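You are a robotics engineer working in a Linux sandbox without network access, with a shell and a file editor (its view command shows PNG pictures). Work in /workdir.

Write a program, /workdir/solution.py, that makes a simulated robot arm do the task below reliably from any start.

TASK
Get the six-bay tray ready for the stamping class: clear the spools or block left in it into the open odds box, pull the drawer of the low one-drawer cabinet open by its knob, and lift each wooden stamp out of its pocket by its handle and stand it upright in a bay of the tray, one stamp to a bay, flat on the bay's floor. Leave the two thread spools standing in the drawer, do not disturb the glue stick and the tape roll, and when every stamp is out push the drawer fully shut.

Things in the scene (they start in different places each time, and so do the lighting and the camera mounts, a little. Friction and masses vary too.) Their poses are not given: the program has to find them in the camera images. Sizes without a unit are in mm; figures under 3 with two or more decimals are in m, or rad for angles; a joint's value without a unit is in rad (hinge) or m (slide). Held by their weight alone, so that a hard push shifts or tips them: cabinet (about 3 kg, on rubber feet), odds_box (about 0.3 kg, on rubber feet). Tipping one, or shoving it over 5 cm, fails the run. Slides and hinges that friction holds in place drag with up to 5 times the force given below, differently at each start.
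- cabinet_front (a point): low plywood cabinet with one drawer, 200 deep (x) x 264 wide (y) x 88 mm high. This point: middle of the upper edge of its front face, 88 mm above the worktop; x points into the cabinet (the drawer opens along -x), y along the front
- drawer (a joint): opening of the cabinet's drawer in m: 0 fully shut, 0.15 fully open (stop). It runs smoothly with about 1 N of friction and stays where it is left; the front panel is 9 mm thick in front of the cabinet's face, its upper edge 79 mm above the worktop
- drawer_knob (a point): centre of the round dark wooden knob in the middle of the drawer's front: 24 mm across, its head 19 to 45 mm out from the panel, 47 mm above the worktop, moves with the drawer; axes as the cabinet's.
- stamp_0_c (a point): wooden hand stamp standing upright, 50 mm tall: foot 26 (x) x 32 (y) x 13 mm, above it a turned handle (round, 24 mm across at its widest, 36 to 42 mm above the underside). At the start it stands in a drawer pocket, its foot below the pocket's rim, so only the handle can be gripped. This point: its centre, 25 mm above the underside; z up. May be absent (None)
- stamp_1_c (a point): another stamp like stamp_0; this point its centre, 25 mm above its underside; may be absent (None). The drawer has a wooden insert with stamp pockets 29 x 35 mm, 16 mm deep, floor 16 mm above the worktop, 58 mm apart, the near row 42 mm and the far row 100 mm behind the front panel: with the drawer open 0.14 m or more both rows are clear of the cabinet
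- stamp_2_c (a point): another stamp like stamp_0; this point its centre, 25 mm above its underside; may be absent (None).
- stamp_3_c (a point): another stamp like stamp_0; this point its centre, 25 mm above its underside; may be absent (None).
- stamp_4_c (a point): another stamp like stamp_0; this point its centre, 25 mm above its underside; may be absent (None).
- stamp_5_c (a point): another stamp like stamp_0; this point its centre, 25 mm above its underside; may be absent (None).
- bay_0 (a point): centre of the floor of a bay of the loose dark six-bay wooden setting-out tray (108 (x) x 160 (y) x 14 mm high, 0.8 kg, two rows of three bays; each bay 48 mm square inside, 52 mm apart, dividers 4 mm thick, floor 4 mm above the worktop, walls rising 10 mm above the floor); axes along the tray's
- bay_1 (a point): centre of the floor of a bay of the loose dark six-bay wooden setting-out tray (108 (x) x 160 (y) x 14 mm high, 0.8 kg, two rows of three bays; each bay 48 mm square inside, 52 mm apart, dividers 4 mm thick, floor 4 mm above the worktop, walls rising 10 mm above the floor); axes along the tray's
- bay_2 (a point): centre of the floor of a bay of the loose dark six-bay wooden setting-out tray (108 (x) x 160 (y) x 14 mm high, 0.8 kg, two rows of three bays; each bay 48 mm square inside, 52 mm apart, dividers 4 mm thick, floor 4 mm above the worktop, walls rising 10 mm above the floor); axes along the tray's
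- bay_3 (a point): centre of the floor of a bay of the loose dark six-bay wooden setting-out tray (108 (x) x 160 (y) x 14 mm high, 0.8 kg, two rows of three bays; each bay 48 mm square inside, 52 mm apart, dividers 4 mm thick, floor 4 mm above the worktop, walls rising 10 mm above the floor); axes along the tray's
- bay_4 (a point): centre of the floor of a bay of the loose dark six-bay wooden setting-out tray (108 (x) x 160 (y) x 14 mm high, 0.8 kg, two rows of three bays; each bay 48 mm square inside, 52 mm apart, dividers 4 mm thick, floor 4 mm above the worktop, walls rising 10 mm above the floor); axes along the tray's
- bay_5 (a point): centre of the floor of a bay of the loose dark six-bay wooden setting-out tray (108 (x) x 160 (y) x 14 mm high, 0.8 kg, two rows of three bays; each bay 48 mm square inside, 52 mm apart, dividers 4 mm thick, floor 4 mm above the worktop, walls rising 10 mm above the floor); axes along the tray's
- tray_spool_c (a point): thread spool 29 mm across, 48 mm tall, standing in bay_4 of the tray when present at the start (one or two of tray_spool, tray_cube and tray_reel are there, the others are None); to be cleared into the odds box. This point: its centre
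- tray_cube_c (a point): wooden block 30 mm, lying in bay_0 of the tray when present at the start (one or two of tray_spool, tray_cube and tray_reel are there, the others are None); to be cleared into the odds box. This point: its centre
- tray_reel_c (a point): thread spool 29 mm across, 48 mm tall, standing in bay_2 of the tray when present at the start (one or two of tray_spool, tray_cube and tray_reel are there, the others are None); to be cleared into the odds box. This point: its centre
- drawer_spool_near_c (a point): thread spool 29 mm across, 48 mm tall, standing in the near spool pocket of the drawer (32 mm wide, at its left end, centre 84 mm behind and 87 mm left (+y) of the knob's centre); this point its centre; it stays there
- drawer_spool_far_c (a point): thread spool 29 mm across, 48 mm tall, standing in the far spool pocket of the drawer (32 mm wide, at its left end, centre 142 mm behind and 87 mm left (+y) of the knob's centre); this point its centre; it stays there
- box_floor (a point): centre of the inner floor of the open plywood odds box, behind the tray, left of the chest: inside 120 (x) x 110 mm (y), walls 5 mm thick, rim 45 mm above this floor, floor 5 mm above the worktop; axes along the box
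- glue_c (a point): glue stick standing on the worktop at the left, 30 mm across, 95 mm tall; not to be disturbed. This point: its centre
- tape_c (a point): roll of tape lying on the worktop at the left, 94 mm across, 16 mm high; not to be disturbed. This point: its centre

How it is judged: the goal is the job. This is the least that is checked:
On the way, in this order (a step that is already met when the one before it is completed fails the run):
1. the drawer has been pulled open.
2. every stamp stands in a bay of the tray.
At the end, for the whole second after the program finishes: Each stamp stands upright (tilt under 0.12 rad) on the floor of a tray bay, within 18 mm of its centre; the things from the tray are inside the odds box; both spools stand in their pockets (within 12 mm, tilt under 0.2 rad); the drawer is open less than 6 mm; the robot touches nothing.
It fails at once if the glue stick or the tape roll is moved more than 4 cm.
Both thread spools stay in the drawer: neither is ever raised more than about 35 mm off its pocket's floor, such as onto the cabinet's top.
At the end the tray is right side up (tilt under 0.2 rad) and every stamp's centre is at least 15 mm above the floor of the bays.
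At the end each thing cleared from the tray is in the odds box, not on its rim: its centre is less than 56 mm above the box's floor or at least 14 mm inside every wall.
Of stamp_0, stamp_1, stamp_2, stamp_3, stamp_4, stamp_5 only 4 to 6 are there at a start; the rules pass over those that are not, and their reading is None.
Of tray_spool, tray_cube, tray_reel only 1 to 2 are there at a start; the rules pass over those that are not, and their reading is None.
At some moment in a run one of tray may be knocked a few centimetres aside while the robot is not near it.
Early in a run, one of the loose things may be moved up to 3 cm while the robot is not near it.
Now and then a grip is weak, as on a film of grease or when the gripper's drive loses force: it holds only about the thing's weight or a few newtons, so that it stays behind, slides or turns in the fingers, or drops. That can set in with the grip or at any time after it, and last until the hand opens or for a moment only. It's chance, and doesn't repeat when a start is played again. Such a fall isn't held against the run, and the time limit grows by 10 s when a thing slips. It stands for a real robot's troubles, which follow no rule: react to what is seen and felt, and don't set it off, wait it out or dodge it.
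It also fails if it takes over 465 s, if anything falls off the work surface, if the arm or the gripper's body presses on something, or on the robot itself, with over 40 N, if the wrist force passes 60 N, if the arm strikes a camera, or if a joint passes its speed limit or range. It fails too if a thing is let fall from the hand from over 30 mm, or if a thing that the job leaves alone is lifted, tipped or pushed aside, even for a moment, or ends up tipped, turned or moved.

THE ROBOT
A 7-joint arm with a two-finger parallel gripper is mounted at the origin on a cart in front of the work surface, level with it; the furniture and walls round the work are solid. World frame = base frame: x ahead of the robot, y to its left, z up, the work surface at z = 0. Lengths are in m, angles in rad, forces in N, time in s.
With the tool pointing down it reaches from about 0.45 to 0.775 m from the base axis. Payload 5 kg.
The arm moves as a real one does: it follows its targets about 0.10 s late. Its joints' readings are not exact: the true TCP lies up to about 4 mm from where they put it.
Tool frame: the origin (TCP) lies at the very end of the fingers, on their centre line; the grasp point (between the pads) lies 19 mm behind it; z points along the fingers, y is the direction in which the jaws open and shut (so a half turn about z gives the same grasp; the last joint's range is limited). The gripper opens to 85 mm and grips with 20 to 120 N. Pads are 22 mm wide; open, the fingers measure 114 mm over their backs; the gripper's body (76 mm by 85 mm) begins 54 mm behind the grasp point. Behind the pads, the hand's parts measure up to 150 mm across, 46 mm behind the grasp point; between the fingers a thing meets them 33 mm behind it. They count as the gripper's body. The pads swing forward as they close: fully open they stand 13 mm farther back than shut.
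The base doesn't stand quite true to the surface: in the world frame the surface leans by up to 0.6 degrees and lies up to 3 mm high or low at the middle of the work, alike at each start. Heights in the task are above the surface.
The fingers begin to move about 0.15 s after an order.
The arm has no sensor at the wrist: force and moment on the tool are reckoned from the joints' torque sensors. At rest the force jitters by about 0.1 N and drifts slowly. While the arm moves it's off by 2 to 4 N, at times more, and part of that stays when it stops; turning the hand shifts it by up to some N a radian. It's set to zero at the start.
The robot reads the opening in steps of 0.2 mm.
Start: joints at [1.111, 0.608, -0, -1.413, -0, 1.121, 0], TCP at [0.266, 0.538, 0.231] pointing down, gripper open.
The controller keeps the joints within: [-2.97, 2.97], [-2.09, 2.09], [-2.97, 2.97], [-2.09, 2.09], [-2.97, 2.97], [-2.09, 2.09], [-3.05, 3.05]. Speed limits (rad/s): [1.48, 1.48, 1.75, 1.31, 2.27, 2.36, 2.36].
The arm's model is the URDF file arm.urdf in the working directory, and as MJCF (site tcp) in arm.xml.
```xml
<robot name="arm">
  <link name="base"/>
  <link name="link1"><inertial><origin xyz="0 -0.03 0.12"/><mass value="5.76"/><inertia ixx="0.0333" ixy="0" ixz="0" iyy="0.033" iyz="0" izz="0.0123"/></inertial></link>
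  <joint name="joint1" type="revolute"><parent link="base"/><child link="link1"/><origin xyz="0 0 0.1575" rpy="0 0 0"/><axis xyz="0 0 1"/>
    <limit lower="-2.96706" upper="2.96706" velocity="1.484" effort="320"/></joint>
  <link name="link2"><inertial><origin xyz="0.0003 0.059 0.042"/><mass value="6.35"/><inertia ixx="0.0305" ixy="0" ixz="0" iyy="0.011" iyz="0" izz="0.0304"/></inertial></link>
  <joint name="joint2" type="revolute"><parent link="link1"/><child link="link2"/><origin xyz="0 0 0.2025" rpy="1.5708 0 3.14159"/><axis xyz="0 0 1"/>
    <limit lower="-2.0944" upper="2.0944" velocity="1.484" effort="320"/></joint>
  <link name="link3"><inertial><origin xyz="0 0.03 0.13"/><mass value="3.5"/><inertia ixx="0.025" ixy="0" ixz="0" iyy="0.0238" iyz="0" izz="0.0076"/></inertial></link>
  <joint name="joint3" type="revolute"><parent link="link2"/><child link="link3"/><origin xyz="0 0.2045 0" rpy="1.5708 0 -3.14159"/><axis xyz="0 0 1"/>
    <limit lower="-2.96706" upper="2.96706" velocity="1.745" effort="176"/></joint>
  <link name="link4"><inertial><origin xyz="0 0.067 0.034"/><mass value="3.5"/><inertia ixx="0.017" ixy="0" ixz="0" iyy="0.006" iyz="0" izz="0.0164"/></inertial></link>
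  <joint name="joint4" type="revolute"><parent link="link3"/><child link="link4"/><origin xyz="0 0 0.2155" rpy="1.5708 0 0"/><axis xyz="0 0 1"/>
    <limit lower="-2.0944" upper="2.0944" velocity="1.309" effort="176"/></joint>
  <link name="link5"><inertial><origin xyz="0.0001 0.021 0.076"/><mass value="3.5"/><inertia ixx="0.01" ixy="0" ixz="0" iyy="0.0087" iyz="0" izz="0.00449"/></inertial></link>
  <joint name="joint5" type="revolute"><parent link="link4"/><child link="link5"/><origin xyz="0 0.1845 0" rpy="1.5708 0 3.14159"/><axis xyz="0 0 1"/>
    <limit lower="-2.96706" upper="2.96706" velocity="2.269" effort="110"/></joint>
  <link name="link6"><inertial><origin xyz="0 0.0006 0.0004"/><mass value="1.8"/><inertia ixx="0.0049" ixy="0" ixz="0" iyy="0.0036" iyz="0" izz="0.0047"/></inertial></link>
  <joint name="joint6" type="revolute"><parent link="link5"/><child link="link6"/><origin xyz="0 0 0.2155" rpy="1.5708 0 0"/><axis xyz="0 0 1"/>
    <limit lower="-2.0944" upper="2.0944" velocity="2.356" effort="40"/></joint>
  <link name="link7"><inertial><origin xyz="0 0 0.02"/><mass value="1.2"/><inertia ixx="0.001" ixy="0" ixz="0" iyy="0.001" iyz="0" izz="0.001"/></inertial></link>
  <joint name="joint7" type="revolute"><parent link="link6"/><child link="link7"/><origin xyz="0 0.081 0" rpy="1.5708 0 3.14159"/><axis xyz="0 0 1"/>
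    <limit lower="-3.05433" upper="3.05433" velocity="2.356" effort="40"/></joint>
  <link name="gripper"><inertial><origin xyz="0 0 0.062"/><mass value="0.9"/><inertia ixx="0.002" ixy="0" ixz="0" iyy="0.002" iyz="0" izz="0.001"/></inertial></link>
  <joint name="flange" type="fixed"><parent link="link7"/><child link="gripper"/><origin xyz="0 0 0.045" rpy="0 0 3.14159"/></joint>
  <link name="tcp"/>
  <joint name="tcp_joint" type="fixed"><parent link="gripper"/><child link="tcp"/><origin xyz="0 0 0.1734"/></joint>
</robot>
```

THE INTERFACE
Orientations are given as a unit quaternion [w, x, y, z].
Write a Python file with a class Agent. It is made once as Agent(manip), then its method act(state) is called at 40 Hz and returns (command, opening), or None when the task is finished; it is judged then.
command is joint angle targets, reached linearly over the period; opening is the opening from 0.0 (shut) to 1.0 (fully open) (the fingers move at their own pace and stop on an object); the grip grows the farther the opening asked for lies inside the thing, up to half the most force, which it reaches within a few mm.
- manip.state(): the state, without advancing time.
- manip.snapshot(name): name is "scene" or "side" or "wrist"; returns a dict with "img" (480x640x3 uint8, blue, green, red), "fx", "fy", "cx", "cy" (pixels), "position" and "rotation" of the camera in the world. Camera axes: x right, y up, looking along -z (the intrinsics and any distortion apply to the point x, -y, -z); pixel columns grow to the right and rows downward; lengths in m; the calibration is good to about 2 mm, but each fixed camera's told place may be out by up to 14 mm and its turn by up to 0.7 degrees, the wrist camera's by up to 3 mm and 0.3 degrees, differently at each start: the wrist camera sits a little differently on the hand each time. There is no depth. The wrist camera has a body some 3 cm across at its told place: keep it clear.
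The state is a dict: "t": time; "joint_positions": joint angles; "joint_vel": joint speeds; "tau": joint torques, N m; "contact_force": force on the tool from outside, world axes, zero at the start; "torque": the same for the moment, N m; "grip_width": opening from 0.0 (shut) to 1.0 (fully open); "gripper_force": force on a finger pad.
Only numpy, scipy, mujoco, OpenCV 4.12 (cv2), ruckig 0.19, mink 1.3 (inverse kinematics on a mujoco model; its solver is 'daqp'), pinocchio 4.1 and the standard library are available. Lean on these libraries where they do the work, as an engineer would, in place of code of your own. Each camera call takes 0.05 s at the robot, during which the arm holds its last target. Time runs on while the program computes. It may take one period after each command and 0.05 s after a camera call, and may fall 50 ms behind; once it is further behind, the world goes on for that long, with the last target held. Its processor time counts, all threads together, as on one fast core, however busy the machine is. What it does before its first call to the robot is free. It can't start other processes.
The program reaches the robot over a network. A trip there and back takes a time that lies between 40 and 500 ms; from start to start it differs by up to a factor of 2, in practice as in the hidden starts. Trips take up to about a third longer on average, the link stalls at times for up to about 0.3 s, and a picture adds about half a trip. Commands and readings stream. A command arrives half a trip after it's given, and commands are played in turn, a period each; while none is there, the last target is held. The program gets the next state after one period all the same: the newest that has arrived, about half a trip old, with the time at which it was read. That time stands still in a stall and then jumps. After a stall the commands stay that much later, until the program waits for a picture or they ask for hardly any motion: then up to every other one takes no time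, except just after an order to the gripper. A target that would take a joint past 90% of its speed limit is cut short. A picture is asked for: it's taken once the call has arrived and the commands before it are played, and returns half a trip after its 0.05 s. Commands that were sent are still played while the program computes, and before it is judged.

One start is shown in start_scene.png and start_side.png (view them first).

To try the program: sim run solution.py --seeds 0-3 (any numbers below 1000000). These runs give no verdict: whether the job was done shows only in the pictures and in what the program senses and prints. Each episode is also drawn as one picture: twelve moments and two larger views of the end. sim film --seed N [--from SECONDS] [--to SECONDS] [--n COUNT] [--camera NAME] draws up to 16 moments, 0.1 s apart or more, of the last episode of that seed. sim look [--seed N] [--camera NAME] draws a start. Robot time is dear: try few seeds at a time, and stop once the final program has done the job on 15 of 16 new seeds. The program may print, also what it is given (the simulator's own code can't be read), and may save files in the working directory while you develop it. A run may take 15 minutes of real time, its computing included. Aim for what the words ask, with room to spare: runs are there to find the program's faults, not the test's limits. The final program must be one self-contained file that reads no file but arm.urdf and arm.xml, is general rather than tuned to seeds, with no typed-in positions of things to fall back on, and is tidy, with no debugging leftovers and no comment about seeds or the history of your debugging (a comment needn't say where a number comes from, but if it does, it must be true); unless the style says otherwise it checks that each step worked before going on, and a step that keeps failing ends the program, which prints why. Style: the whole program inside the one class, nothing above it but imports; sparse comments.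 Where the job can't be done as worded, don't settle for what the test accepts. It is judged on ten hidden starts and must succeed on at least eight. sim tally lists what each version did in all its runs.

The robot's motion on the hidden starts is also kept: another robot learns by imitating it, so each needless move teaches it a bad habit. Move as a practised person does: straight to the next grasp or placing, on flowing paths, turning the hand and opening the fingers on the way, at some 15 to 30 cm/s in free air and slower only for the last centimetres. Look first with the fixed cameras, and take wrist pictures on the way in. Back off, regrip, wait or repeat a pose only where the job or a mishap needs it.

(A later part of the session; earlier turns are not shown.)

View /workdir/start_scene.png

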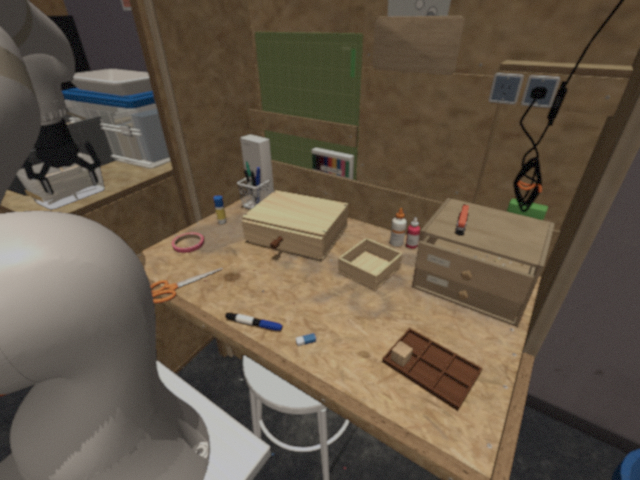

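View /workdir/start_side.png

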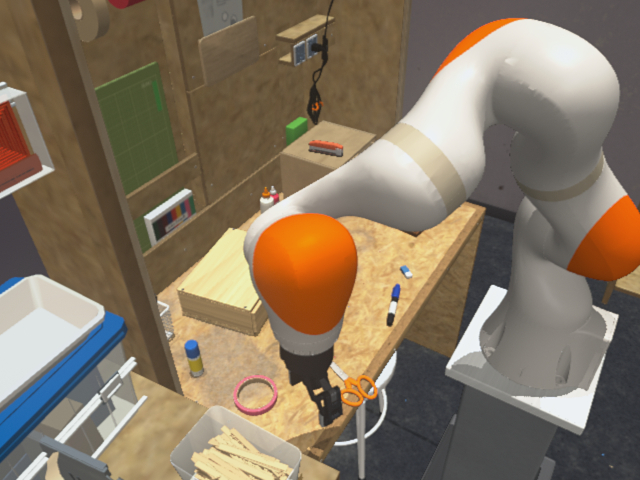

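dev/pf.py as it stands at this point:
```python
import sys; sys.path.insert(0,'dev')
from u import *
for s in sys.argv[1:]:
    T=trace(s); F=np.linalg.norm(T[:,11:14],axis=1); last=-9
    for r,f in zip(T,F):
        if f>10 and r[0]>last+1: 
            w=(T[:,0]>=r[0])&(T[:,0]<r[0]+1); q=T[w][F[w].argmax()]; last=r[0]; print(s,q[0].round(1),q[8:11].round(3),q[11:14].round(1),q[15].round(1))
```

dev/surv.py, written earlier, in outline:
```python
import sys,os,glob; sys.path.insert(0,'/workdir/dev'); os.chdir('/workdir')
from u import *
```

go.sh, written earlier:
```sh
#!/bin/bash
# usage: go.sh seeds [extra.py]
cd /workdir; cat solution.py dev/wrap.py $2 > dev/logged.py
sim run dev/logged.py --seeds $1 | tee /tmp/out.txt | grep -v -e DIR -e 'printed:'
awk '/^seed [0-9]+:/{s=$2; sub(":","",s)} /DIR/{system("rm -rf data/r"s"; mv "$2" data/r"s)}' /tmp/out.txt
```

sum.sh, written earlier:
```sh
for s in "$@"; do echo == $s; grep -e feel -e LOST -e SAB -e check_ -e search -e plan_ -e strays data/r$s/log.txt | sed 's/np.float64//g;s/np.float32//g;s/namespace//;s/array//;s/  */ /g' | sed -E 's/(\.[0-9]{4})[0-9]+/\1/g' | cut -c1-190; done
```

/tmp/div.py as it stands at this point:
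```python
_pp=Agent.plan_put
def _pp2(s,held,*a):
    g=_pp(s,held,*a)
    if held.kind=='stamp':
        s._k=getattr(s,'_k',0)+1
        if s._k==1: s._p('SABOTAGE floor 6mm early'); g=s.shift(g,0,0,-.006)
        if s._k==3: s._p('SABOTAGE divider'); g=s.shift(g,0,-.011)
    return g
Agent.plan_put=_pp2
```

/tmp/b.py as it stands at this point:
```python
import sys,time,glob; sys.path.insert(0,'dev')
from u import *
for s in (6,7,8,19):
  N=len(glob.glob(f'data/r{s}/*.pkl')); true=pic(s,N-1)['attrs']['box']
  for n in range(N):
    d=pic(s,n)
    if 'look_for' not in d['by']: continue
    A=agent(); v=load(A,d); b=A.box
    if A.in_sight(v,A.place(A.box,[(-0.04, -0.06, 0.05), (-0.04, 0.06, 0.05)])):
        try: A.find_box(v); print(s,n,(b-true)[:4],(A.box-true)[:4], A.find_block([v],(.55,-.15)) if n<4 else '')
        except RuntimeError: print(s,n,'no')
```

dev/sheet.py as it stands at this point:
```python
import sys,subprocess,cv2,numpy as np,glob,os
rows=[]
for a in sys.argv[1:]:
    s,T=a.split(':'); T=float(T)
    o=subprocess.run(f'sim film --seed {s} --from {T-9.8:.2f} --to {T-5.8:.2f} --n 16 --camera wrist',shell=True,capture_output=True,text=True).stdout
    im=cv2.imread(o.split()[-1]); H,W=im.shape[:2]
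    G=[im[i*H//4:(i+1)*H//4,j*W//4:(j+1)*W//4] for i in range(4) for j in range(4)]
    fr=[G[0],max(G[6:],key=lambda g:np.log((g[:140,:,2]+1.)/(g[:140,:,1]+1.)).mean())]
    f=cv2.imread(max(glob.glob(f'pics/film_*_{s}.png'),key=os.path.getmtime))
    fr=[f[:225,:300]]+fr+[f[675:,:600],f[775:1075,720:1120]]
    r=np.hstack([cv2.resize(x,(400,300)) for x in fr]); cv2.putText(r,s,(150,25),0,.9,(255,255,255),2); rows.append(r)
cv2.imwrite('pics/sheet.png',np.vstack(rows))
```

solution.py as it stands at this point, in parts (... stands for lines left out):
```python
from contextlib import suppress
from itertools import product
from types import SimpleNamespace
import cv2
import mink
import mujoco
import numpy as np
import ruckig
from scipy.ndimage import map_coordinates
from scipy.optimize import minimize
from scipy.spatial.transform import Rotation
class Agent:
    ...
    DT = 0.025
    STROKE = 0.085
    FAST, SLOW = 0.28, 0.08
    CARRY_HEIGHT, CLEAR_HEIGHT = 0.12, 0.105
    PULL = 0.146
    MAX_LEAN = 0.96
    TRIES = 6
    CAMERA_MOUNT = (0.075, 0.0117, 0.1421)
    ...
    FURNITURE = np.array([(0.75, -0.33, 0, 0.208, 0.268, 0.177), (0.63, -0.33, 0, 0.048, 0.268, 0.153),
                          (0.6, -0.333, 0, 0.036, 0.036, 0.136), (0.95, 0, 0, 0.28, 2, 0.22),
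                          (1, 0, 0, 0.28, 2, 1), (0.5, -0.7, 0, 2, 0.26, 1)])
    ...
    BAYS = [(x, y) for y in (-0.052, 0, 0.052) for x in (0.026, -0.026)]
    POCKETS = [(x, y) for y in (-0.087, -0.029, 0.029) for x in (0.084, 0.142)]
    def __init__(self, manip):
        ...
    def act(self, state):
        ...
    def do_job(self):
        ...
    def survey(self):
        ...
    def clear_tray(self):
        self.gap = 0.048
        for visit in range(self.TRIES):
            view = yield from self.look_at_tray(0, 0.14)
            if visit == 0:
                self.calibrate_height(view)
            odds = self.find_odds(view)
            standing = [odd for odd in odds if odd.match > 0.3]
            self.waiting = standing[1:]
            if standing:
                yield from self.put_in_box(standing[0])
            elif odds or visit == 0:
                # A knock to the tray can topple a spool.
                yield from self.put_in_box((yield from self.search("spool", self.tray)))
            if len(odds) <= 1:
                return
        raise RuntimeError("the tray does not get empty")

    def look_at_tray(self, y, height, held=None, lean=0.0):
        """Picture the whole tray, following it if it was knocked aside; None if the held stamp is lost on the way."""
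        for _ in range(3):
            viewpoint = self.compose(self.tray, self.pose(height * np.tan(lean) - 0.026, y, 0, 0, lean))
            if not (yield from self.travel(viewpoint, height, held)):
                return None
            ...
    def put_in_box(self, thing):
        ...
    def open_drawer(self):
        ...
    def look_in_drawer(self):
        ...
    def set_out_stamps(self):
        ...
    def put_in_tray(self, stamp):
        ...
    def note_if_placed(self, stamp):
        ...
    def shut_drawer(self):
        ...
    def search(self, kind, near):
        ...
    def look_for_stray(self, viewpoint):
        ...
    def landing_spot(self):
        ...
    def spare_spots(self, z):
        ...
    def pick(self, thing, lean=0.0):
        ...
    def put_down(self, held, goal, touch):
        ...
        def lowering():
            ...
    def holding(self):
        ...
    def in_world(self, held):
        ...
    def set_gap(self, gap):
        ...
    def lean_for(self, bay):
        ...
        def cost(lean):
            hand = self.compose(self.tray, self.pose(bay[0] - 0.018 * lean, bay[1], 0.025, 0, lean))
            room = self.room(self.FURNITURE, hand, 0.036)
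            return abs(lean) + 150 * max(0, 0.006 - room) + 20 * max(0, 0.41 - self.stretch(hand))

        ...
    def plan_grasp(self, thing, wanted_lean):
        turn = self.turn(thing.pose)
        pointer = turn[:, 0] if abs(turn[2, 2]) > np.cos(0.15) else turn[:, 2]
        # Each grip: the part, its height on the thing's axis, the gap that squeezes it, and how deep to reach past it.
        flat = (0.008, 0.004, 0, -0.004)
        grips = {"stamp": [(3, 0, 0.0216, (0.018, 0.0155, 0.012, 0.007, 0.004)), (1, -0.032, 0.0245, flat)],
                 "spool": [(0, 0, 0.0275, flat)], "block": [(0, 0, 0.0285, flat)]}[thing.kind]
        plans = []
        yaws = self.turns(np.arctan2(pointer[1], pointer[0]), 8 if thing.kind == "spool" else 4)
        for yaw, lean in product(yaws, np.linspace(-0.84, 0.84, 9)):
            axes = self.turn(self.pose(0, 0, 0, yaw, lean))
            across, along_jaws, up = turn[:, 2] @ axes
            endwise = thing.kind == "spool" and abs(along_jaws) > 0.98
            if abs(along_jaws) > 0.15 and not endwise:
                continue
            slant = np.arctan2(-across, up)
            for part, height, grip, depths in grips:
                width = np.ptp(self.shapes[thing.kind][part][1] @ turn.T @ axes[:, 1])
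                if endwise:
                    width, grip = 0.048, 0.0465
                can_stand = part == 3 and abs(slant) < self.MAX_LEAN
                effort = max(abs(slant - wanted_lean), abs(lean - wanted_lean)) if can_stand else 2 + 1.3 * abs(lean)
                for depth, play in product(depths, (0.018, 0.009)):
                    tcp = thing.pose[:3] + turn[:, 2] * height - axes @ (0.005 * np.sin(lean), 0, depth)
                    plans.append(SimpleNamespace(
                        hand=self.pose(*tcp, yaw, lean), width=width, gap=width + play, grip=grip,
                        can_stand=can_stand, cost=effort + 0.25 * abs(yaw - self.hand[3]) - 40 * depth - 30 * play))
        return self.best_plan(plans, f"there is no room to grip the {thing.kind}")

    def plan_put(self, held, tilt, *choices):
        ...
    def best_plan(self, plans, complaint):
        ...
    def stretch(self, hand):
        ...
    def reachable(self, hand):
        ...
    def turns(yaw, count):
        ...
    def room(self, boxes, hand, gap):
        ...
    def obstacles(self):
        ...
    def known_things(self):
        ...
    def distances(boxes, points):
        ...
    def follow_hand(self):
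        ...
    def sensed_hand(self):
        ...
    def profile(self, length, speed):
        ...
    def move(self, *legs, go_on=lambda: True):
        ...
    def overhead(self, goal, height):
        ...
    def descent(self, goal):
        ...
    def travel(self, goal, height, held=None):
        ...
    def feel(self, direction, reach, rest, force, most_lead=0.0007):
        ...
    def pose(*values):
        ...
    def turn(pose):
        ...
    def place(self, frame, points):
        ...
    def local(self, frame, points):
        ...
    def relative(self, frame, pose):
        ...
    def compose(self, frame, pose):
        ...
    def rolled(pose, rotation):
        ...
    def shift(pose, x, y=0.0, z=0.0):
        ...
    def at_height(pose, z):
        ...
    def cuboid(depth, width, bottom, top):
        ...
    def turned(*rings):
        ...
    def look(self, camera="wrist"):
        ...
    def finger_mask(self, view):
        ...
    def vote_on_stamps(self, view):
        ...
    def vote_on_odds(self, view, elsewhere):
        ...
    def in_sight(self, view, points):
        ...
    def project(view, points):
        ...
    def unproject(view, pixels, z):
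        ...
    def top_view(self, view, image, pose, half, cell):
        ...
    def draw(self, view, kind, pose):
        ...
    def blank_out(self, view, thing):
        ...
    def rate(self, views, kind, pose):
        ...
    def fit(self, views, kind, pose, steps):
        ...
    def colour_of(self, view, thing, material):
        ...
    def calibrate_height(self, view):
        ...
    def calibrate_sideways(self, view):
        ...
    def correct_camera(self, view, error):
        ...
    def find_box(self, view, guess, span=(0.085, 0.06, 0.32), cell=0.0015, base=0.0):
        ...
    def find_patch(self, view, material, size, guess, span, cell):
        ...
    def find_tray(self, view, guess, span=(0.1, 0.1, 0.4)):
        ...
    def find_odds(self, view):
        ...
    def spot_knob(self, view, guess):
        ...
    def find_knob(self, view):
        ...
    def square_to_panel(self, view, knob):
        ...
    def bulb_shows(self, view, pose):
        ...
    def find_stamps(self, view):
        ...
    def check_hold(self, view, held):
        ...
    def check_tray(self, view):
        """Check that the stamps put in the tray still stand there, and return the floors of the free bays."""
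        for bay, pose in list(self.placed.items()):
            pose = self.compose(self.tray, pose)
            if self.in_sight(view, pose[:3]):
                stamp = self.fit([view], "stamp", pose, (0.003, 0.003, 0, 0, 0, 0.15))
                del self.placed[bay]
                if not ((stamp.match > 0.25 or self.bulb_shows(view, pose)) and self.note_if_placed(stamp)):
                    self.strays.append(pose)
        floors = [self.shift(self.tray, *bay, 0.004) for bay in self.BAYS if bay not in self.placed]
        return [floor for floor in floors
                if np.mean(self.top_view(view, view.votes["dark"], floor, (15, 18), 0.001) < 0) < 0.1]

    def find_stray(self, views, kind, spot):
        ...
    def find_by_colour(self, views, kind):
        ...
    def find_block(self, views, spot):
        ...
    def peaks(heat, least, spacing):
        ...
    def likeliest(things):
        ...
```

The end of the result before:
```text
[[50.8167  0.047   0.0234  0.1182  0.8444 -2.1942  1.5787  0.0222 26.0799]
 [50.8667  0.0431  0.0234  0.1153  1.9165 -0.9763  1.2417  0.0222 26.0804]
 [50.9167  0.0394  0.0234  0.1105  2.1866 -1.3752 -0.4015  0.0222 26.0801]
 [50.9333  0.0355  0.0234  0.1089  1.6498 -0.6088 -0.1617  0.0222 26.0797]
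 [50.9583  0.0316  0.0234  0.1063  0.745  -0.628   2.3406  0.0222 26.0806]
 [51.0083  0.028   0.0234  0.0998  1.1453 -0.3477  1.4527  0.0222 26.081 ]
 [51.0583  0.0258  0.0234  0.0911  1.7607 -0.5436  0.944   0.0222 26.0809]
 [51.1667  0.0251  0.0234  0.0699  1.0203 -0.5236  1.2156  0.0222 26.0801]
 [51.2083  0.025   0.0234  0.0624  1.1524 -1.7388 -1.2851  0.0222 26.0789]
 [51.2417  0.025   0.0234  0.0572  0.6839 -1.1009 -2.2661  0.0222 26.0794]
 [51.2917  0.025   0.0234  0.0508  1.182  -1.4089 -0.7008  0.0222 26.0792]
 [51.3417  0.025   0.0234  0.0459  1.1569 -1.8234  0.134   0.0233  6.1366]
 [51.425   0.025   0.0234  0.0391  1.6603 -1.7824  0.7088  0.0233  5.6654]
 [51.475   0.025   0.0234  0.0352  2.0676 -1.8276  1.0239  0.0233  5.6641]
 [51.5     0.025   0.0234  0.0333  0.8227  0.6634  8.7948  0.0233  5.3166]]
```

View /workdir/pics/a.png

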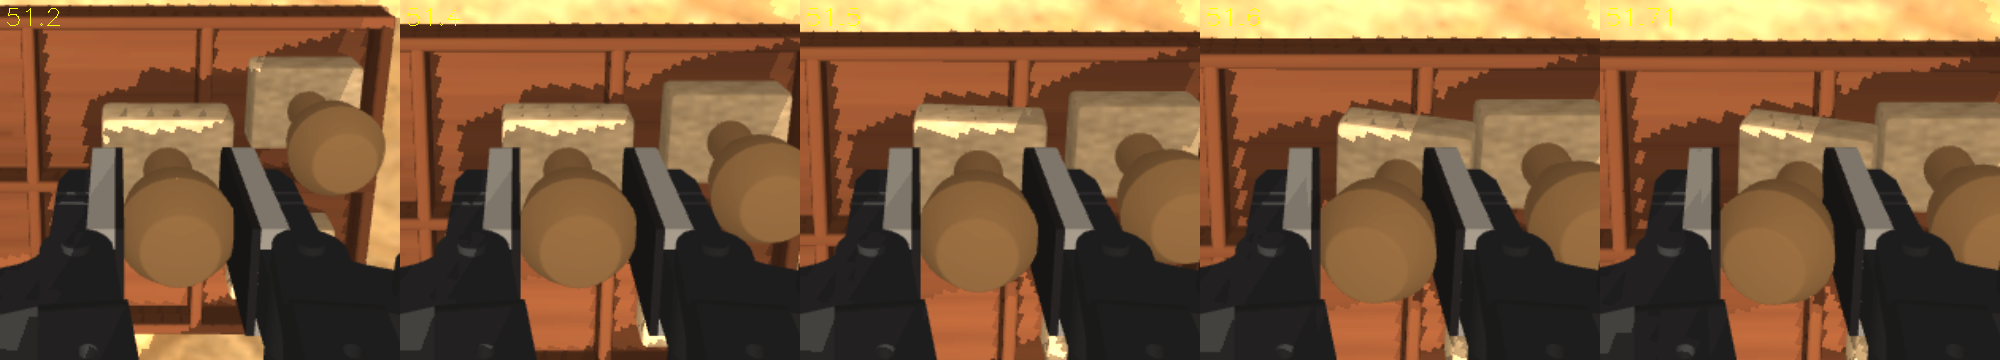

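```bash
cd /workdir && python - <<'E'
s=open('solution.py').read()
def rep(a,b):
    global s
    assert s.count(a)==1,a
    s=s.replace(a,b)
rep("(0.018, 0.0155, 0.012, 0.007, 0.004)","(0.011, 0.007, 0.004)")
rep("bay[0] - 0.018 * lean, bay[1], 0.025,","bay[0] - 0.011 * lean, bay[1], 0.032,")
rep("""how deep to reach past it.
""","""how deep to reach past it.
        # The fingertips stay far enough above a stamp's foot not to jam it if it lands on a divider of the tray.
""")
open('solution.py','w').write(s)
E
cat > /tmp/div.py <<'E'
_pp=Agent.plan_put
def _pp2(s,held,*a):
    g=_pp(s,held,*a)
    if held.kind=='stamp':
        s._k=getattr(s,'_k',0)+1
        if s._k==3: s._p('SABOTAGE divider'); g=s.shift(g,0,-.011); held.pose[1]+=.011
    return g
Agent.plan_put=_pp2
E
dev/go.sh 406,405 /tmp/div.py; bash dev/sum.sh 406 405; python dev/pf.py 406 405
```

```text
seed 406: ran (74.33 s, 1.35 s of it while the program computed)
  peaks (forces smoothed over 0.04 s; joint_speed as a share of its limit): {'wrist_N': 46.42, 'joint_speed': 0.6}
    Done: 2 in the odds box, 5 stamps in the tray, drawer shut.
seed 405: ran (133.32 s, 4.96 s of it while the program computed)
  peaks (forces smoothed over 0.04 s; joint_speed as a share of its limit): {'wrist_N': 20.89, 'joint_speed': 0.57}
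    Done: 2 in the odds box, 5 stamps in the tray, drawer shut.
seed 405 drawn, picture: /workdir/pics/film_127_405.png
seed 406 drawn, picture: /workdir/pics/film_127_406.png
2 run
== 406
4.83 plan_grasp (hand=([ 0.4602, -0.3446, 0.02 , 0.3036, 0. , 0. ]), width=(0.0289), gap=(0.047), grip=0.0275, can_stand=False, cost=(1.1481), room=(0.006))
9.22 plan_put [ 0.6749 -0.0982 0.023 -0.08 0. 0. ]
13.38 plan_grasp (hand=([ 0.4304, -0.2406, 0.019 , 0.2151, 0. , 0. ]), width=(0.0300), gap=(0.048), grip=0.0285, can_stand=False, cost=(1.4821), room=(0.0049))
17.39 plan_put [ 0.631 -0.0947 0.022 -0.08 0. 0. ]
25.80 plan_grasp (hand=([0.5016, 0.0634, 0.044 , 0.056 , 0. , 0. ]), width=(0.0239), gap=(0.0419), grip=0.0216, can_stand=np.True_, cost=(-0.9799), room=(0.0107))
30.16 check_hold [ 0. 0. 0.011 0. -0. -0. ]
30.16 check_tray (6, 0, [])
30.16 plan_put [ 0.5118 -0.3234 0.032 0.3025 0. 0. ]
32.06 feel (True, ([ 0.5118, -0.3234, 0.0318]), array([-0.4187, -0.682 , 4.4961]), 5.5)
32.19 plan_grasp (hand=([0.5603, 0.0664, 0.044 , 0.056 , 0. , 0. ]), width=(0.0239), gap=(0.0419), grip=0.0216, can_stand=np.True_, cost=(-0.9183), room=(0.0112))
38.12 check_hold [-0. -0. 0.011 0. 0. -0. ]
38.12 check_tray (5, 0, [[-0.3, -3.5]])
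38.12 plan_put [ 0.451 -0.3017 0.032 0.2981 -0. 0. ]
39.97 feel (True, ([ 0.451 , -0.3017, 0.032 ]), array([-1.1772, -0.6181, 12.4931]), 5.7)
40.11 plan_grasp (hand=([0.4981, 0.1221, 0.044 , 0.056 , 0. , 0. ]), width=(0.0239), gap=(0.0419), grip=0.0216, can_stand=np.True_, cost=(-0.9194), room=(0.0108))
46.16 check_hold [ 0. -0. 0.011 0. 0. -0. ]
46.16 check_tray (4, 0, [[-0.3, -5.0], [-0.9, -1.7]])
46.16 plan_put [ 0.4848 -0.237 0.032 0.296 -0. 0. ]
46.16 SABOTAGE divider
48.02 feel (True, ([ 0.488 , -0.2475, 0.032 ]), array([-5.5947, 7.9424, 41.5043]), 24.0)
48.17 plan_grasp (hand=([0.5572, 0.1256, 0.044 , 0.056 , 0. , 0. ]), width=(0.0239), gap=(0.0419), grip=0.0216, can_stand=np.True_, cost=(-0.9199), room=(0.0119))
53.97 check_hold [ 0. 0. 0.011 0. -0. -0. ]
53.97 check_tray (3, 0, [[-0.2, -5.0], [-1.0, -1.6], [-0.1, -1.4]])
53.97 plan_put [ 0.4357 -0.2537 0.032 0.2855 0. 0. ]
55.63 feel (True, ([ 0.4357, -0.2537, 0.0319]), array([-0.4501, 1.1442, 4.8255]), 5.5)
55.81 plan_grasp (hand=([0.495 , 0.1808, 0.044 , 0.056 , 0. , 0. ]), width=(0.0239), gap=(0.0419), grip=0.0216, can_stand=np.True_, cost=(-0.9226), room=(0.0073))
61.84 check_hold [-0. -0. 0.011 0. 0. -0. ]
61.84 check_tray (2, 0, [[-0.2, -5.3], [-0.6, -2.2], [-0.3, -2.2], [-2.2, -1.4]])
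61.84 plan_put [ 0.4706 -0.1892 0.032 0.2857 0. 0. ]
63.83 feel (True, ([ 0.4706, -0.1892, 0.0318]), array([-1.0983, -2.1013, 3.9302]), 5.5)
65.62 check_tray (1, 0, [[-0.4, -5.1], [-0.9, -2.3], [-0.3, -2.2], [-2.1, -1.2], [-0.7, -1.0]])
71.37 feel (True, ([0.5348, 0.1538, 0.032 ]), array([-8.2559, 2.8031, 2.7007]), 3.8)
== 405
4.81 plan_grasp (hand=([ 0.4766, -0.3081, 0.02 , 0.0198, 0. , 0. ]), width=(0.0290), gap=(0.0470), grip=0.0275, can_stand=False, cost=(1.1444), room=(0.006))
8.82 plan_put [ 0.6569 -0.1114 0.023 0.12 0. 0. ]
13.00 plan_grasp (hand=([ 0.4229, -0.2537, 0.019 , -0.0661, 0. , 0. ]), width=(0.03), gap=(0.048), grip=0.0285, can_stand=False, cost=(1.4814), room=(0.0049))
17.09 plan_put [ 0.6133 -0.1171 0.022 0.08 0. 0. ]
25.58 plan_grasp (hand=([0.5687, 0.0557, 0.044 , 0.15 , 0. , 0. ]), width=(0.0239), gap=(0.0419), grip=0.0216, can_stand=np.True_, cost=(-0.9799), room=(0.0119))
30.18 check_hold [0. 0. 0.011 0. 0. 0. ]
30.18 check_tray (6, 0, [])
30.18 plan_put [ 0.4814 -0.3569 0.032 0.0201 0. 0. ]
32.05 feel (True, ([ 0.4814, -0.3569, 0.032 ]), array([0.4797, 0.3751, 7.5272]), 5.6)
32.23 plan_grasp (hand=([0.6274, 0.064 , 0.044 , 0.15 , 0. , 0. ]), width=(0.0239), gap=(0.0419), grip=0.0216, can_stand=np.True_, cost=(-0.9475), room=(0.0116))
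38.62 check_hold [-0. -0. 0.011 0. 0. 0. ]
38.62 check_tray (5, 0, [[0.9, -1.5]])
38.62 plan_put [ 0.4293 -0.3578 0.032 0.0192 0. 0. ]
40.05 feel (True, ([ 0.4293, -0.3578, 0.032 ]), array([-2.3747, 1.6273, 13.9727]), 5.8)
40.13 plan_grasp (hand=([0.6188, 0.123 , 0.044 , 0.15 , 0. , 0. ]), width=(0.0239), gap=(0.0419), grip=0.0216, can_stand=np.True_, cost=(-0.9473), room=(0.0106))
46.68 check_hold [-0. -0. 0.011 0. 0. 0. ]
46.68 check_tray (4, 0, [[-4.3, -0.2], [-7.1, 0.6]])
46.68 plan_put [ 0.5128 -0.3179 0.032 0.0026 0. 0. ]
46.68 SABOTAGE divider
48.63 feel (True, ([ 0.5128, -0.3289, 0.032 ]), array([ 0.1804, 3.1807, 18.5199]), 7.7)
48.82 plan_grasp (hand=([0.5516, 0.1724, 0.044 , 0.15 , 0. , 0. ]), width=(0.0239), gap=(0.0419), grip=0.0216, can_stand=np.True_, cost=(-0.9431), room=(0.0066))
55.40 check_hold [-0. -0. 0.011 0. 0. 0. ]
55.40 check_tray (2, 1, [[-5.1, -7.8], [-7.3, 0.8]])
55.40 plan_put [ 0.4608 -0.3173 0.032 0.0013 0. 0. ]
56.89 feel (True, ([ 0.4608, -0.3173, 0.032 ]), array([ 0.3502, -1.0289, 3.7248]), 5.5)
57.93 pic 11 wrist look_for_stray
59.55 pic 12 wrist look_for_stray
60.14 search (kind='stamp', pose=([ 0.5111, -0.281 , 0.0216, 1.5696, 1.5367, 1.6024]), votes=(5373.0495), area=np.int64(8530), match=(0.8134))
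60.14 plan_grasp (hand=([ 0.5111, -0.281 , 0.0176, 1.5696, 0. , 0. ]), width=(0.0239), gap=(0.0419), grip=0.0216, can_stand=np.False_, cost=(1.6923), room=(0.0035))
66.40 feel (False, ([ 0.5111, -0.281 , 0.0176]), array([-1.2944, 0.958 , 0.48 ]), 0.0)
66.76 plan_put [ 0.5097 -0.1152 0.0164 -1.5708 0.0341 0. ]
73.78 pic 13 wrist look_for_stray
75.48 pic 14 wrist look_for_stray
76.08 search (kind='stamp', pose=([ 0.5118, -0.121 , 0.012 , 4.6936, 1.71 , 1.5708]), votes=(3950.3784), area=np.int64(7804), match=(0.6684))
76.08 plan_grasp (hand=([ 0.5124, -0.0893, 0.0084, 1.552 , 0. , 0. ]), width=(0.0260), gap=(0.0440), grip=0.0245, can_stand=False, cost=(1.5279), room=(0.0084))
78.97 plan_put [ 0.5097 -0.0845 0.0121 1.5708 0.1392 0. ]
83.97 pic 15 wrist look_for_stray
85.71 pic 16 wrist look_for_stray
86.32 search (kind='stamp', pose=([ 0.5087, -0.1203, 0.012 , 4.5514, 1.6 , 0. ]), votes=(3643.0102), area=np.int64(8455), match=(0.6420))
86.32 plan_grasp (hand=([ 0.5096, -0.1149, 0.0121, 1.4098, -0.84 , 0. ]), width=(0.0240), gap=(0.042), grip=0.0216, can_stand=np.True_, cost=(0.4924), room=(0.0039))
93.88 feel (False, ([ 0.5096, -0.1149, 0.0121]), array([-1.5473, -2.6582, 1.9252]), 0.0)
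98.75 check_hold [-0.0038 0. 0.0001 0. -0.76 2.7941]
98.75 check_tray (4, 1, [[-5.0, -8.0], [-7.3, 0.8]])
98.75 plan_put [ 0.5117 -0.3143 0.0403 1.9225 0.76 0. ]
104.92 feel (True, ([ 0.5117, -0.3143, 0.039 ]), array([-4.3026, -2.1383, 3.9372]), 4.4)
109.53 pic 18 wrist look_for_stray
111.39 pic 19 wrist look_for_stray
112.02 search (kind='stamp', pose=([ 0.4606, -0.318 , 0.0453, -0.0012, 0. , 0. ]), votes=(4535.7480), area=np.int64(6643), match=(0.6267))
112.02 plan_grasp (hand=([0.6101, 0.1809, 0.044 , 0.15 , 0. , 0. ]), width=(0.0239), gap=(0.0419), grip=0.0216, can_stand=np.True_, cost=(-0.9424), room=(0.0069))
119.31 check_hold [-0. -0. 0.011 0. 0. -0. ]
119.31 check_tray (2, 0, [[-5.1, -8.3], [-7.0, 0.6], [-2.1, -2.3], [-1.1, -0.3]])
119.31 plan_put [ 0.5116 -0.2655 0.032 0.0042 -0. 0. ]
121.19 feel (True, ([ 0.5116, -0.2655, 0.0319]), array([-2.0476, -0.7924, 5.5092]), 5.5)
122.98 check_tray (1, 0, [[-4.9, -8.3], [-7.1, 0.5], [-2.1, -2.2], [-1.3, -0.3], [-2.5, -1.1]])
130.25 feel (True, ([0.5938, 0.1485, 0.032 ]), array([-9.4992, 2.3054, 4.593 ]), 4.3)
406 6.9 [ 0.46  -0.345  0.02 ] [ 0.1  0.1 10.7] 22.6
406 15.4 [ 0.43  -0.241  0.019] [-0.9 -0.  17.2] 24.6
406 23.6 [0.491 0.151 0.032] [  7.1 -12.9   4.1] 29.2
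406 24.3 [0.414 0.147 0.032] [  7.1 -10.6   5.6] 29.3
406 40.2 [ 0.451 -0.302  0.032] [ 1.3 -0.3 14.7] 5.8
406 48.2 [ 0.489 -0.247  0.033] [-5.5  8.3 46.4] 25.1
406 56.1 [ 0.436 -0.254  0.032] [-0.   0.6 11.9] 5.7
406 71.8 [0.534 0.154 0.032] [-12.8  -0.1   5.6] 6.7
405 15.0 [ 0.423 -0.254  0.019] [ 0.4 -0.1 16.5] 24.6
405 23.7 [0.518 0.136 0.032] [  8.7 -10.6   2.5] 29.1
405 40.1 [ 0.429 -0.358  0.032] [-0.1  2.3 13.6] 5.8
405 48.8 [ 0.513 -0.329  0.033] [ 0.5  4.3 20.3] 8.8
405 130.6 [0.593 0.149 0.032] [-14.8  -0.6   8.5] 7.8
```

```bash
cd /workdir && python - <<'E'
s=open('solution.py').read()
def rep(a,b):
    global s
    assert s.count(a)==1,a
    s=s.replace(a,b)
rep("""            if self.in_sight(view, pose[:3]):
                stamp =""","""            hidden = self.top_view(view, np.float32(~view.seen), pose, (12, 12), 0.001).mean() > 0.3
            if self.in_sight(view, pose[:3]) and not hidden:
                stamp =""")
open('solution.py','w').write(s)
E
cd dev; python - <<'E'
from surv import *
from types import SimpleNamespace as S
d=pic(406,9); A=agent(); load(A,d); A.colours={}; A.worktop_redness={}
for t in ('49.9','51.0'):
    d['img']=cv2.resize(cv2.imread(f'pics/f406_{t}.png')[:,:600],(640,480)); v=A.look()
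    h=S(pose=A.pose(0,0,.018))
    if not A.colours:
        th=S(kind='stamp',pose=A.compose(v.hand,h.pose)); A.colours={m:A.colour_of(v,th,m) for m in('handle','foot')}; A.vote_on_stamps(v)
    A.check_hold(v,h); print(t,h.pose)
for s in (405,406):
  for f in sorted(glob.glob(f'data/r{s}/*.pkl')):
    d=pickle.load(open(f,'rb'))
    if d['by']=='look_at_tray' and d['attrs']['colours']:
        A=agent(); v=load(A,d)
        if d['st']['gripper_force']>5: h=S(pose=A.pose(0,0,.011) if '405/017' not in f else A.pose(-.0038,0,.004,0,-.76,3.14)); A.check_hold(v,h)
        A.tray=A.find_tray(v,A.tray); A.strays=[]; print(f,len(A.check_tray(v)),len(A.strays),len(A.placed))
E
cd ..; python dev/mc.py 40 | tail -4 | cut -c1-170; md5sum solution.py; sim run solution.py --seeds 500-503
```

```text
49.9 [-0.007   0.      0.0094  0.     -0.0819  0.0535]
51.0 [0.    0.    0.018 0.    0.    0.   ]
data/r405/007.pkl 6 0 0
data/r405/008.pkl 5 0 1
data/r405/009.pkl 4 0 2
data/r405/010.pkl 2 1 2
data/r405/017.pkl 3 0 3
data/r405/020.pkl 2 0 4
data/r405/021.pkl 1 0 5
data/r406/007.pkl 6 0 0
data/r406/008.pkl 5 0 1
data/r406/009.pkl 4 0 2
data/r406/010.pkl 3 0 3
data/r406/011.pkl 2 0 4
data/r406/012.pkl 1 0 5
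[ 0.525 -0.336 -0.11 ] 0.0065 [0. 0.] 2:w-0.2 g(0.1,-0.2,z44) p-0.1 | 4:w-0.2 g(0.1,-0.2,z44) p-0.1
[ 0.531 -0.345 -0.318] 0.0041 [0.001 0.   ] 2:w-0.4 g(0.0,-0.2,z44) p-0.3 | 3:w-0.4 g(0.0,-0.4,z46) p-0.3 | 4:w-0.4 g(0.0,-0.2,z44) p0.5 | 5:w-0.4 g(0.0,-0.4,z46) p-1.6 S
[ 0.539 -0.351  0.145] 0.0076 [0. 0.] 5:w-0.4 g(0.2,-0.4,z46) p0.1
fails 1 of 40
e23d4ef12d159b467c0bd14c785d0d19  solution.py
seed 500: ran (82.16 s, 0.84 s of it while the program computed)
  peaks (forces smoothed over 0.04 s; joint_speed as a share of its limit): {'wrist_N': 19.07, 'joint_speed': 0.6}
  printed:
    Done: 2 in the odds box, 5 stamps in the tray, drawer shut.
seed 501: ran (74.07 s, 1.37 s of it while the program computed)
  peaks (forces smoothed over 0.04 s; joint_speed as a share of its limit): {'wrist_N': 17.81, 'joint_speed': 0.5}
  printed:
    Done: 2 in the odds box, 5 stamps in the tray, drawer shut.
seed 502: ran (72.94 s, 1.17 s of it while the program computed)
  peaks (forces smoothed over 0.04 s; joint_speed as a share of its limit): {'wrist_N': 16.87, 'joint_speed': 0.57}
  printed:
    Done: 2 in the odds box, 4 stamps in the tray, drawer shut.
seed 503: ran (64.58 s, 0.7 s of it while the program computed)
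  peaks (forces smoothed over 0.04 s; joint_speed as a share of its limit): {'wrist_N': 16.97, 'joint_speed': 0.64}
  printed:
    Done: 1 in the odds box, 4 stamps in the tray, drawer shut.
seed 500 drawn, picture: /workdir/pics/film_131_500.png
seed 501 drawn, picture: /workdir/pics/film_131_501.png
seed 502 drawn, picture: /workdir/pics/film_131_502.png
seed 503 drawn, picture: /workdir/pics/film_131_503.png
4 run
```

```bash
cd /workdir && python dev/sheet.py 500:82.16 501:74.07 502:72.94 503:64.58; cd dev; python - <<'E'
from surv import *
from types import SimpleNamespace as S
d=pic(406,9); A=agent(); v=load(A,d); print(A.colours,A.worktop_redness,d['fx'],d['cx'],d['cy']); ims=[]; vs=[]
def show(v,p):
    im=d['img'].copy(); w,m=A.draw(v,'stamp',A.compose(v.hand,p))
    for k in m: im[w][cv2.morphologyEx(m[k].astype(np.uint8),cv2.MORPH_GRADIENT,np.ones((2,2)))>0]=(0,255,0)
    ims.append(im[230:430,250:480]); vs.append((np.dstack([v.votes[k] for k in('dark','foot','handle')]).clip(0)*255).astype(np.uint8)[230:430,250:480])
show(v,A.pose(0,0,.011))
A.colours={}; A.worktop_redness={}
for t in ('49.9','51.0'):
    d['img']=cv2.resize(cv2.imread(f'pics/f406_{t}.png')[:,:600],(640,480)); v=A.look()
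    h=S(pose=A.pose(0,0,.018))
    if not A.colours:
        th=S(kind='stamp',pose=A.compose(v.hand,h.pose)); A.colours={m:A.colour_of(v,th,m) for m in('handle','foot')}; A.vote_on_stamps(v); print(A.colours,A.worktop_redness)
    show(v,h.pose)
mont(ims+vs,3,2)
E
```

View /workdir/pics/m.png

View /workdir/pics/sheet.png

```text
{'handle': array([0.3741, 0.5231], dtype=float32), 'foot': array([0.2233, 0.3189], dtype=float32)} {'scene': np.float32(0.13703698), 'wrist': np.float32(0.13870499)} 476.2209037477843 329.2558665856162 236.2747970977541
{'handle': array([0.3973, 0.5195], dtype=float32), 'foot': array([0.2686, 0.3554], dtype=float32)} {'wrist': np.float32(0.24591112)}
```

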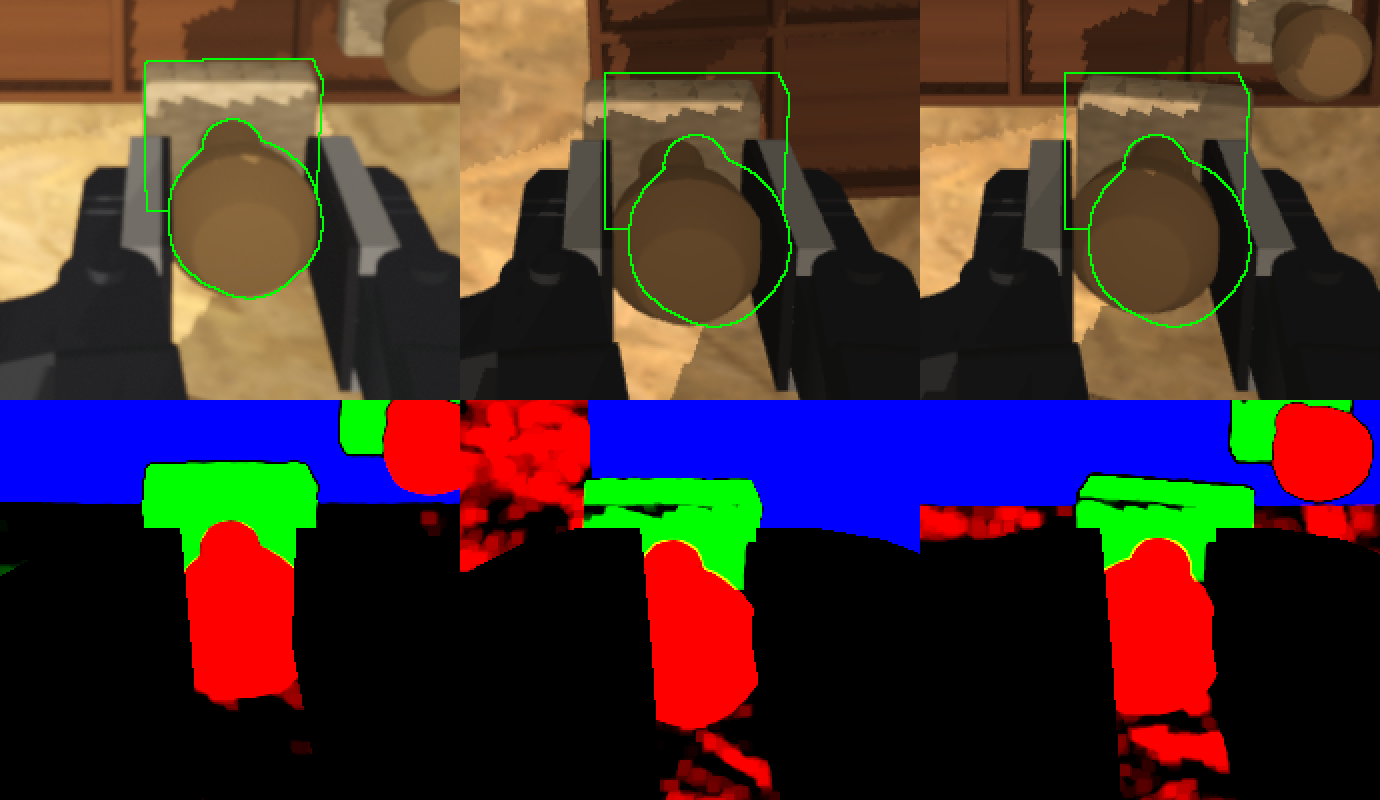

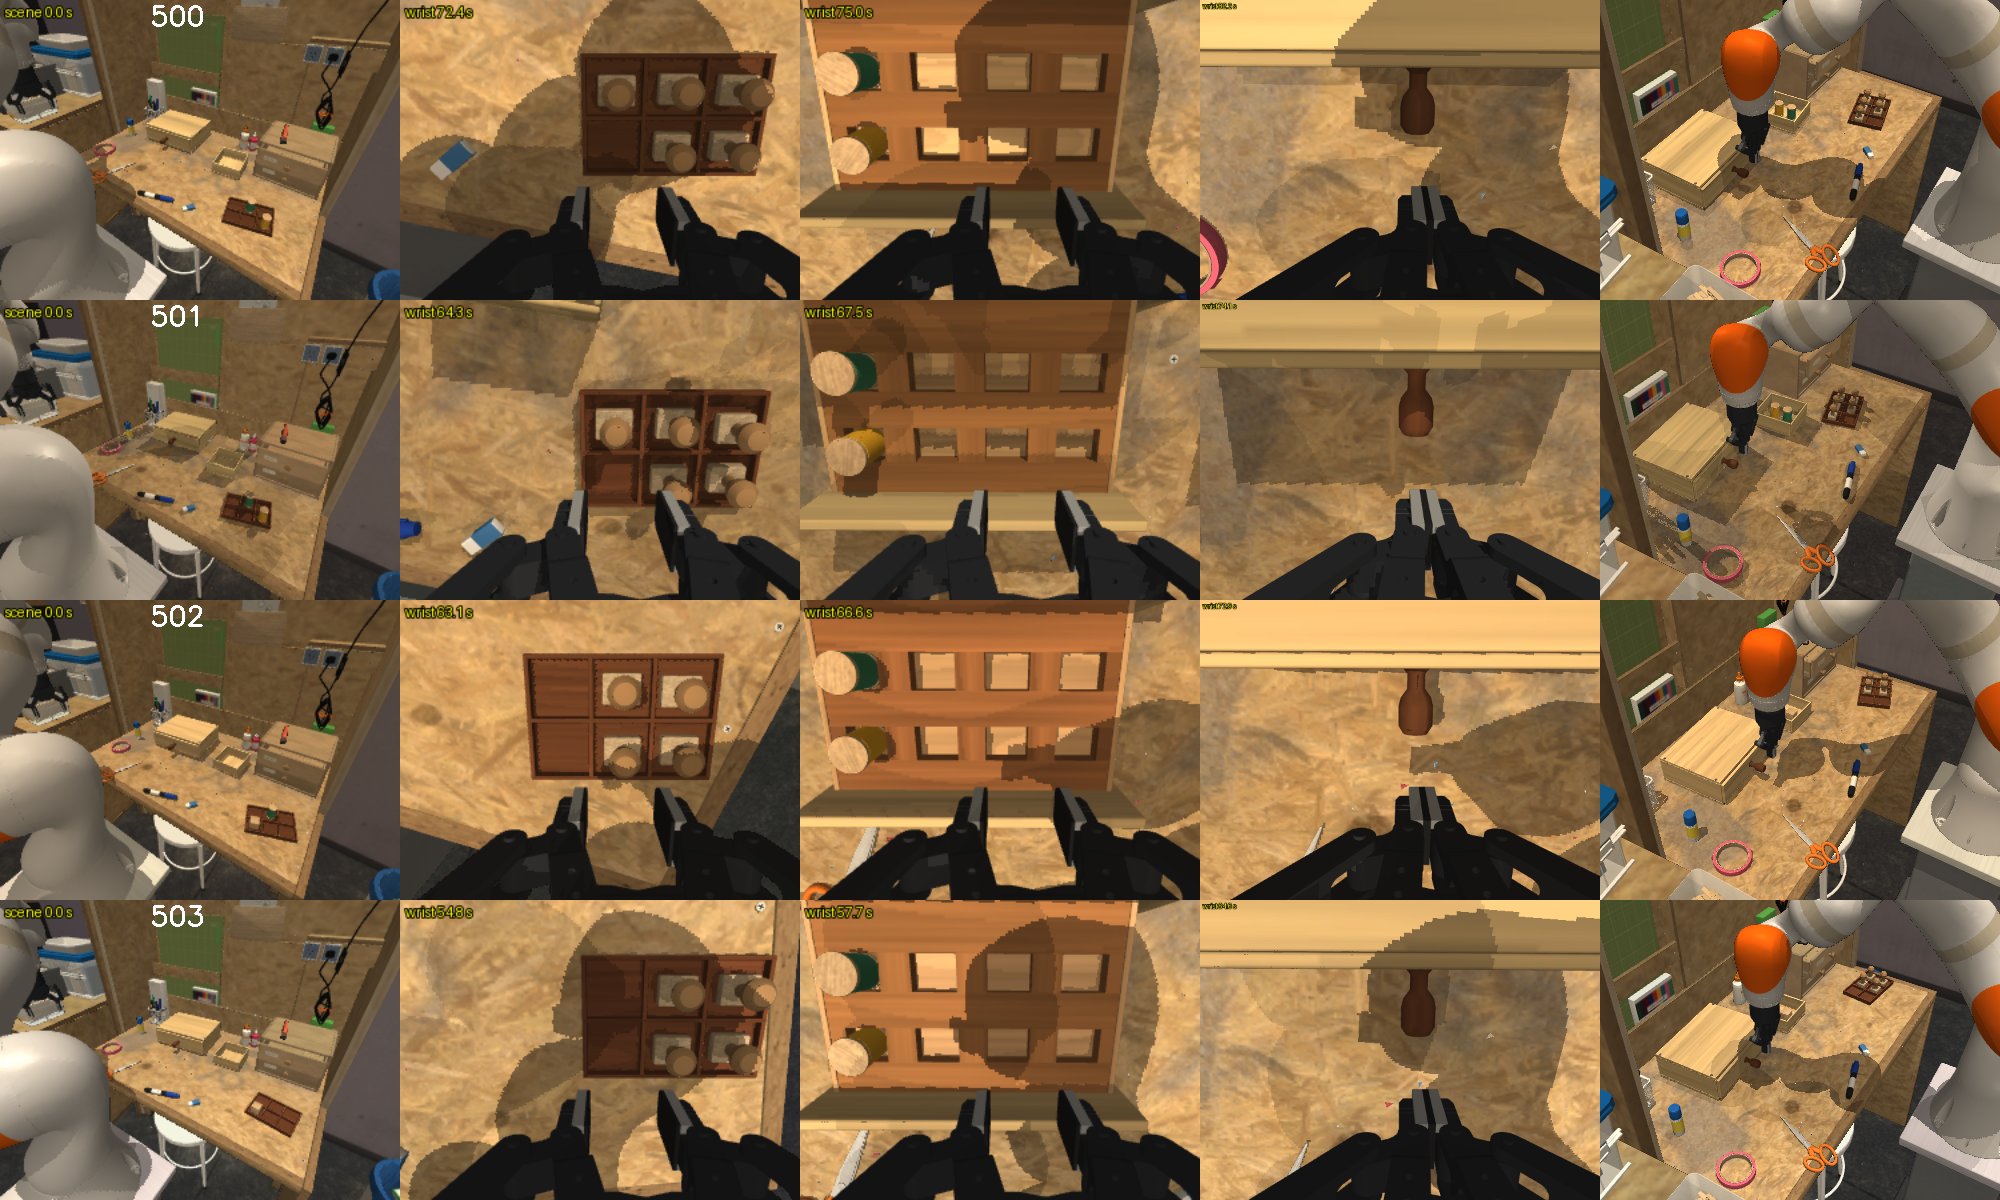

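```bash
cd /workdir/dev; python - <<'E'
from surv import *
from types import SimpleNamespace as S
d=pic(406,9); A=agent(); load(A,d); A.colours={}; A.worktop_redness={'wrist':.19}; d['cx'],d['cy']=319.5,239.5
for t in ('49.9','51.0'):
    d['img']=cv2.resize(cv2.imread(f'pics/f406_{t}.png')[:,:600],(640,480)); v=A.look()
    h=S(pose=A.pose(0,0,.018))
    if not A.colours:
        th=S(kind='stamp',pose=A.compose(v.hand,h.pose)); A.colours={m:A.colour_of(v,th,m) for m in('handle','foot')}; A.vote_on_stamps(v)
    A.check_hold(v,h); print(t,h.pose)
E
cd ..; sed -i 's/fr=\[f\[:225,:300\]\]/fr=[np.vstack([f[80:190,70:240],f[530:640,970:1140]])]/' dev/sheet.py; sim run solution.py --seeds 504-507
```

```text
49.9 [0.    0.    0.018 0.    0.    0.   ]
51.0 [0.    0.    0.018 0.    0.    0.   ]
seed 504: ran (69.2 s, 1.0 s of it while the program computed)
  peaks (forces smoothed over 0.04 s; joint_speed as a share of its limit): {'wrist_N': 23.01, 'joint_speed': 0.52}
  printed:
    Done: 2 in the odds box, 4 stamps in the tray, drawer shut.
seed 505: ran (85.93 s, 1.17 s of it while the program computed)
  peaks (forces smoothed over 0.04 s; joint_speed as a share of its limit): {'wrist_N': 18.38, 'joint_speed': 0.57}
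  printed:
    Done: 2 in the odds box, 6 stamps in the tray, drawer shut.
seed 506: ran (68.76 s, 0.94 s of it while the program computed)
  peaks (forces smoothed over 0.04 s; joint_speed as a share of its limit): {'wrist_N': 13.16, 'joint_speed': 0.5}
  printed:
    Done: 2 in the odds box, 4 stamps in the tray, drawer shut.
seed 507: ran (89.95 s, 1.14 s of it while the program computed)
  peaks (forces smoothed over 0.04 s; joint_speed as a share of its limit): {'wrist_N': 17.98, 'joint_speed': 0.59}
  printed:
    Done: 2 in the odds box, 6 stamps in the tray, drawer shut.
seed 504 drawn, picture: /workdir/pics/film_135_504.png
seed 505 drawn, picture: /workdir/pics/film_135_505.png
seed 506 drawn, picture: /workdir/pics/film_135_506.png
seed 507 drawn, picture: /workdir/pics/film_135_507.png
4 run
```

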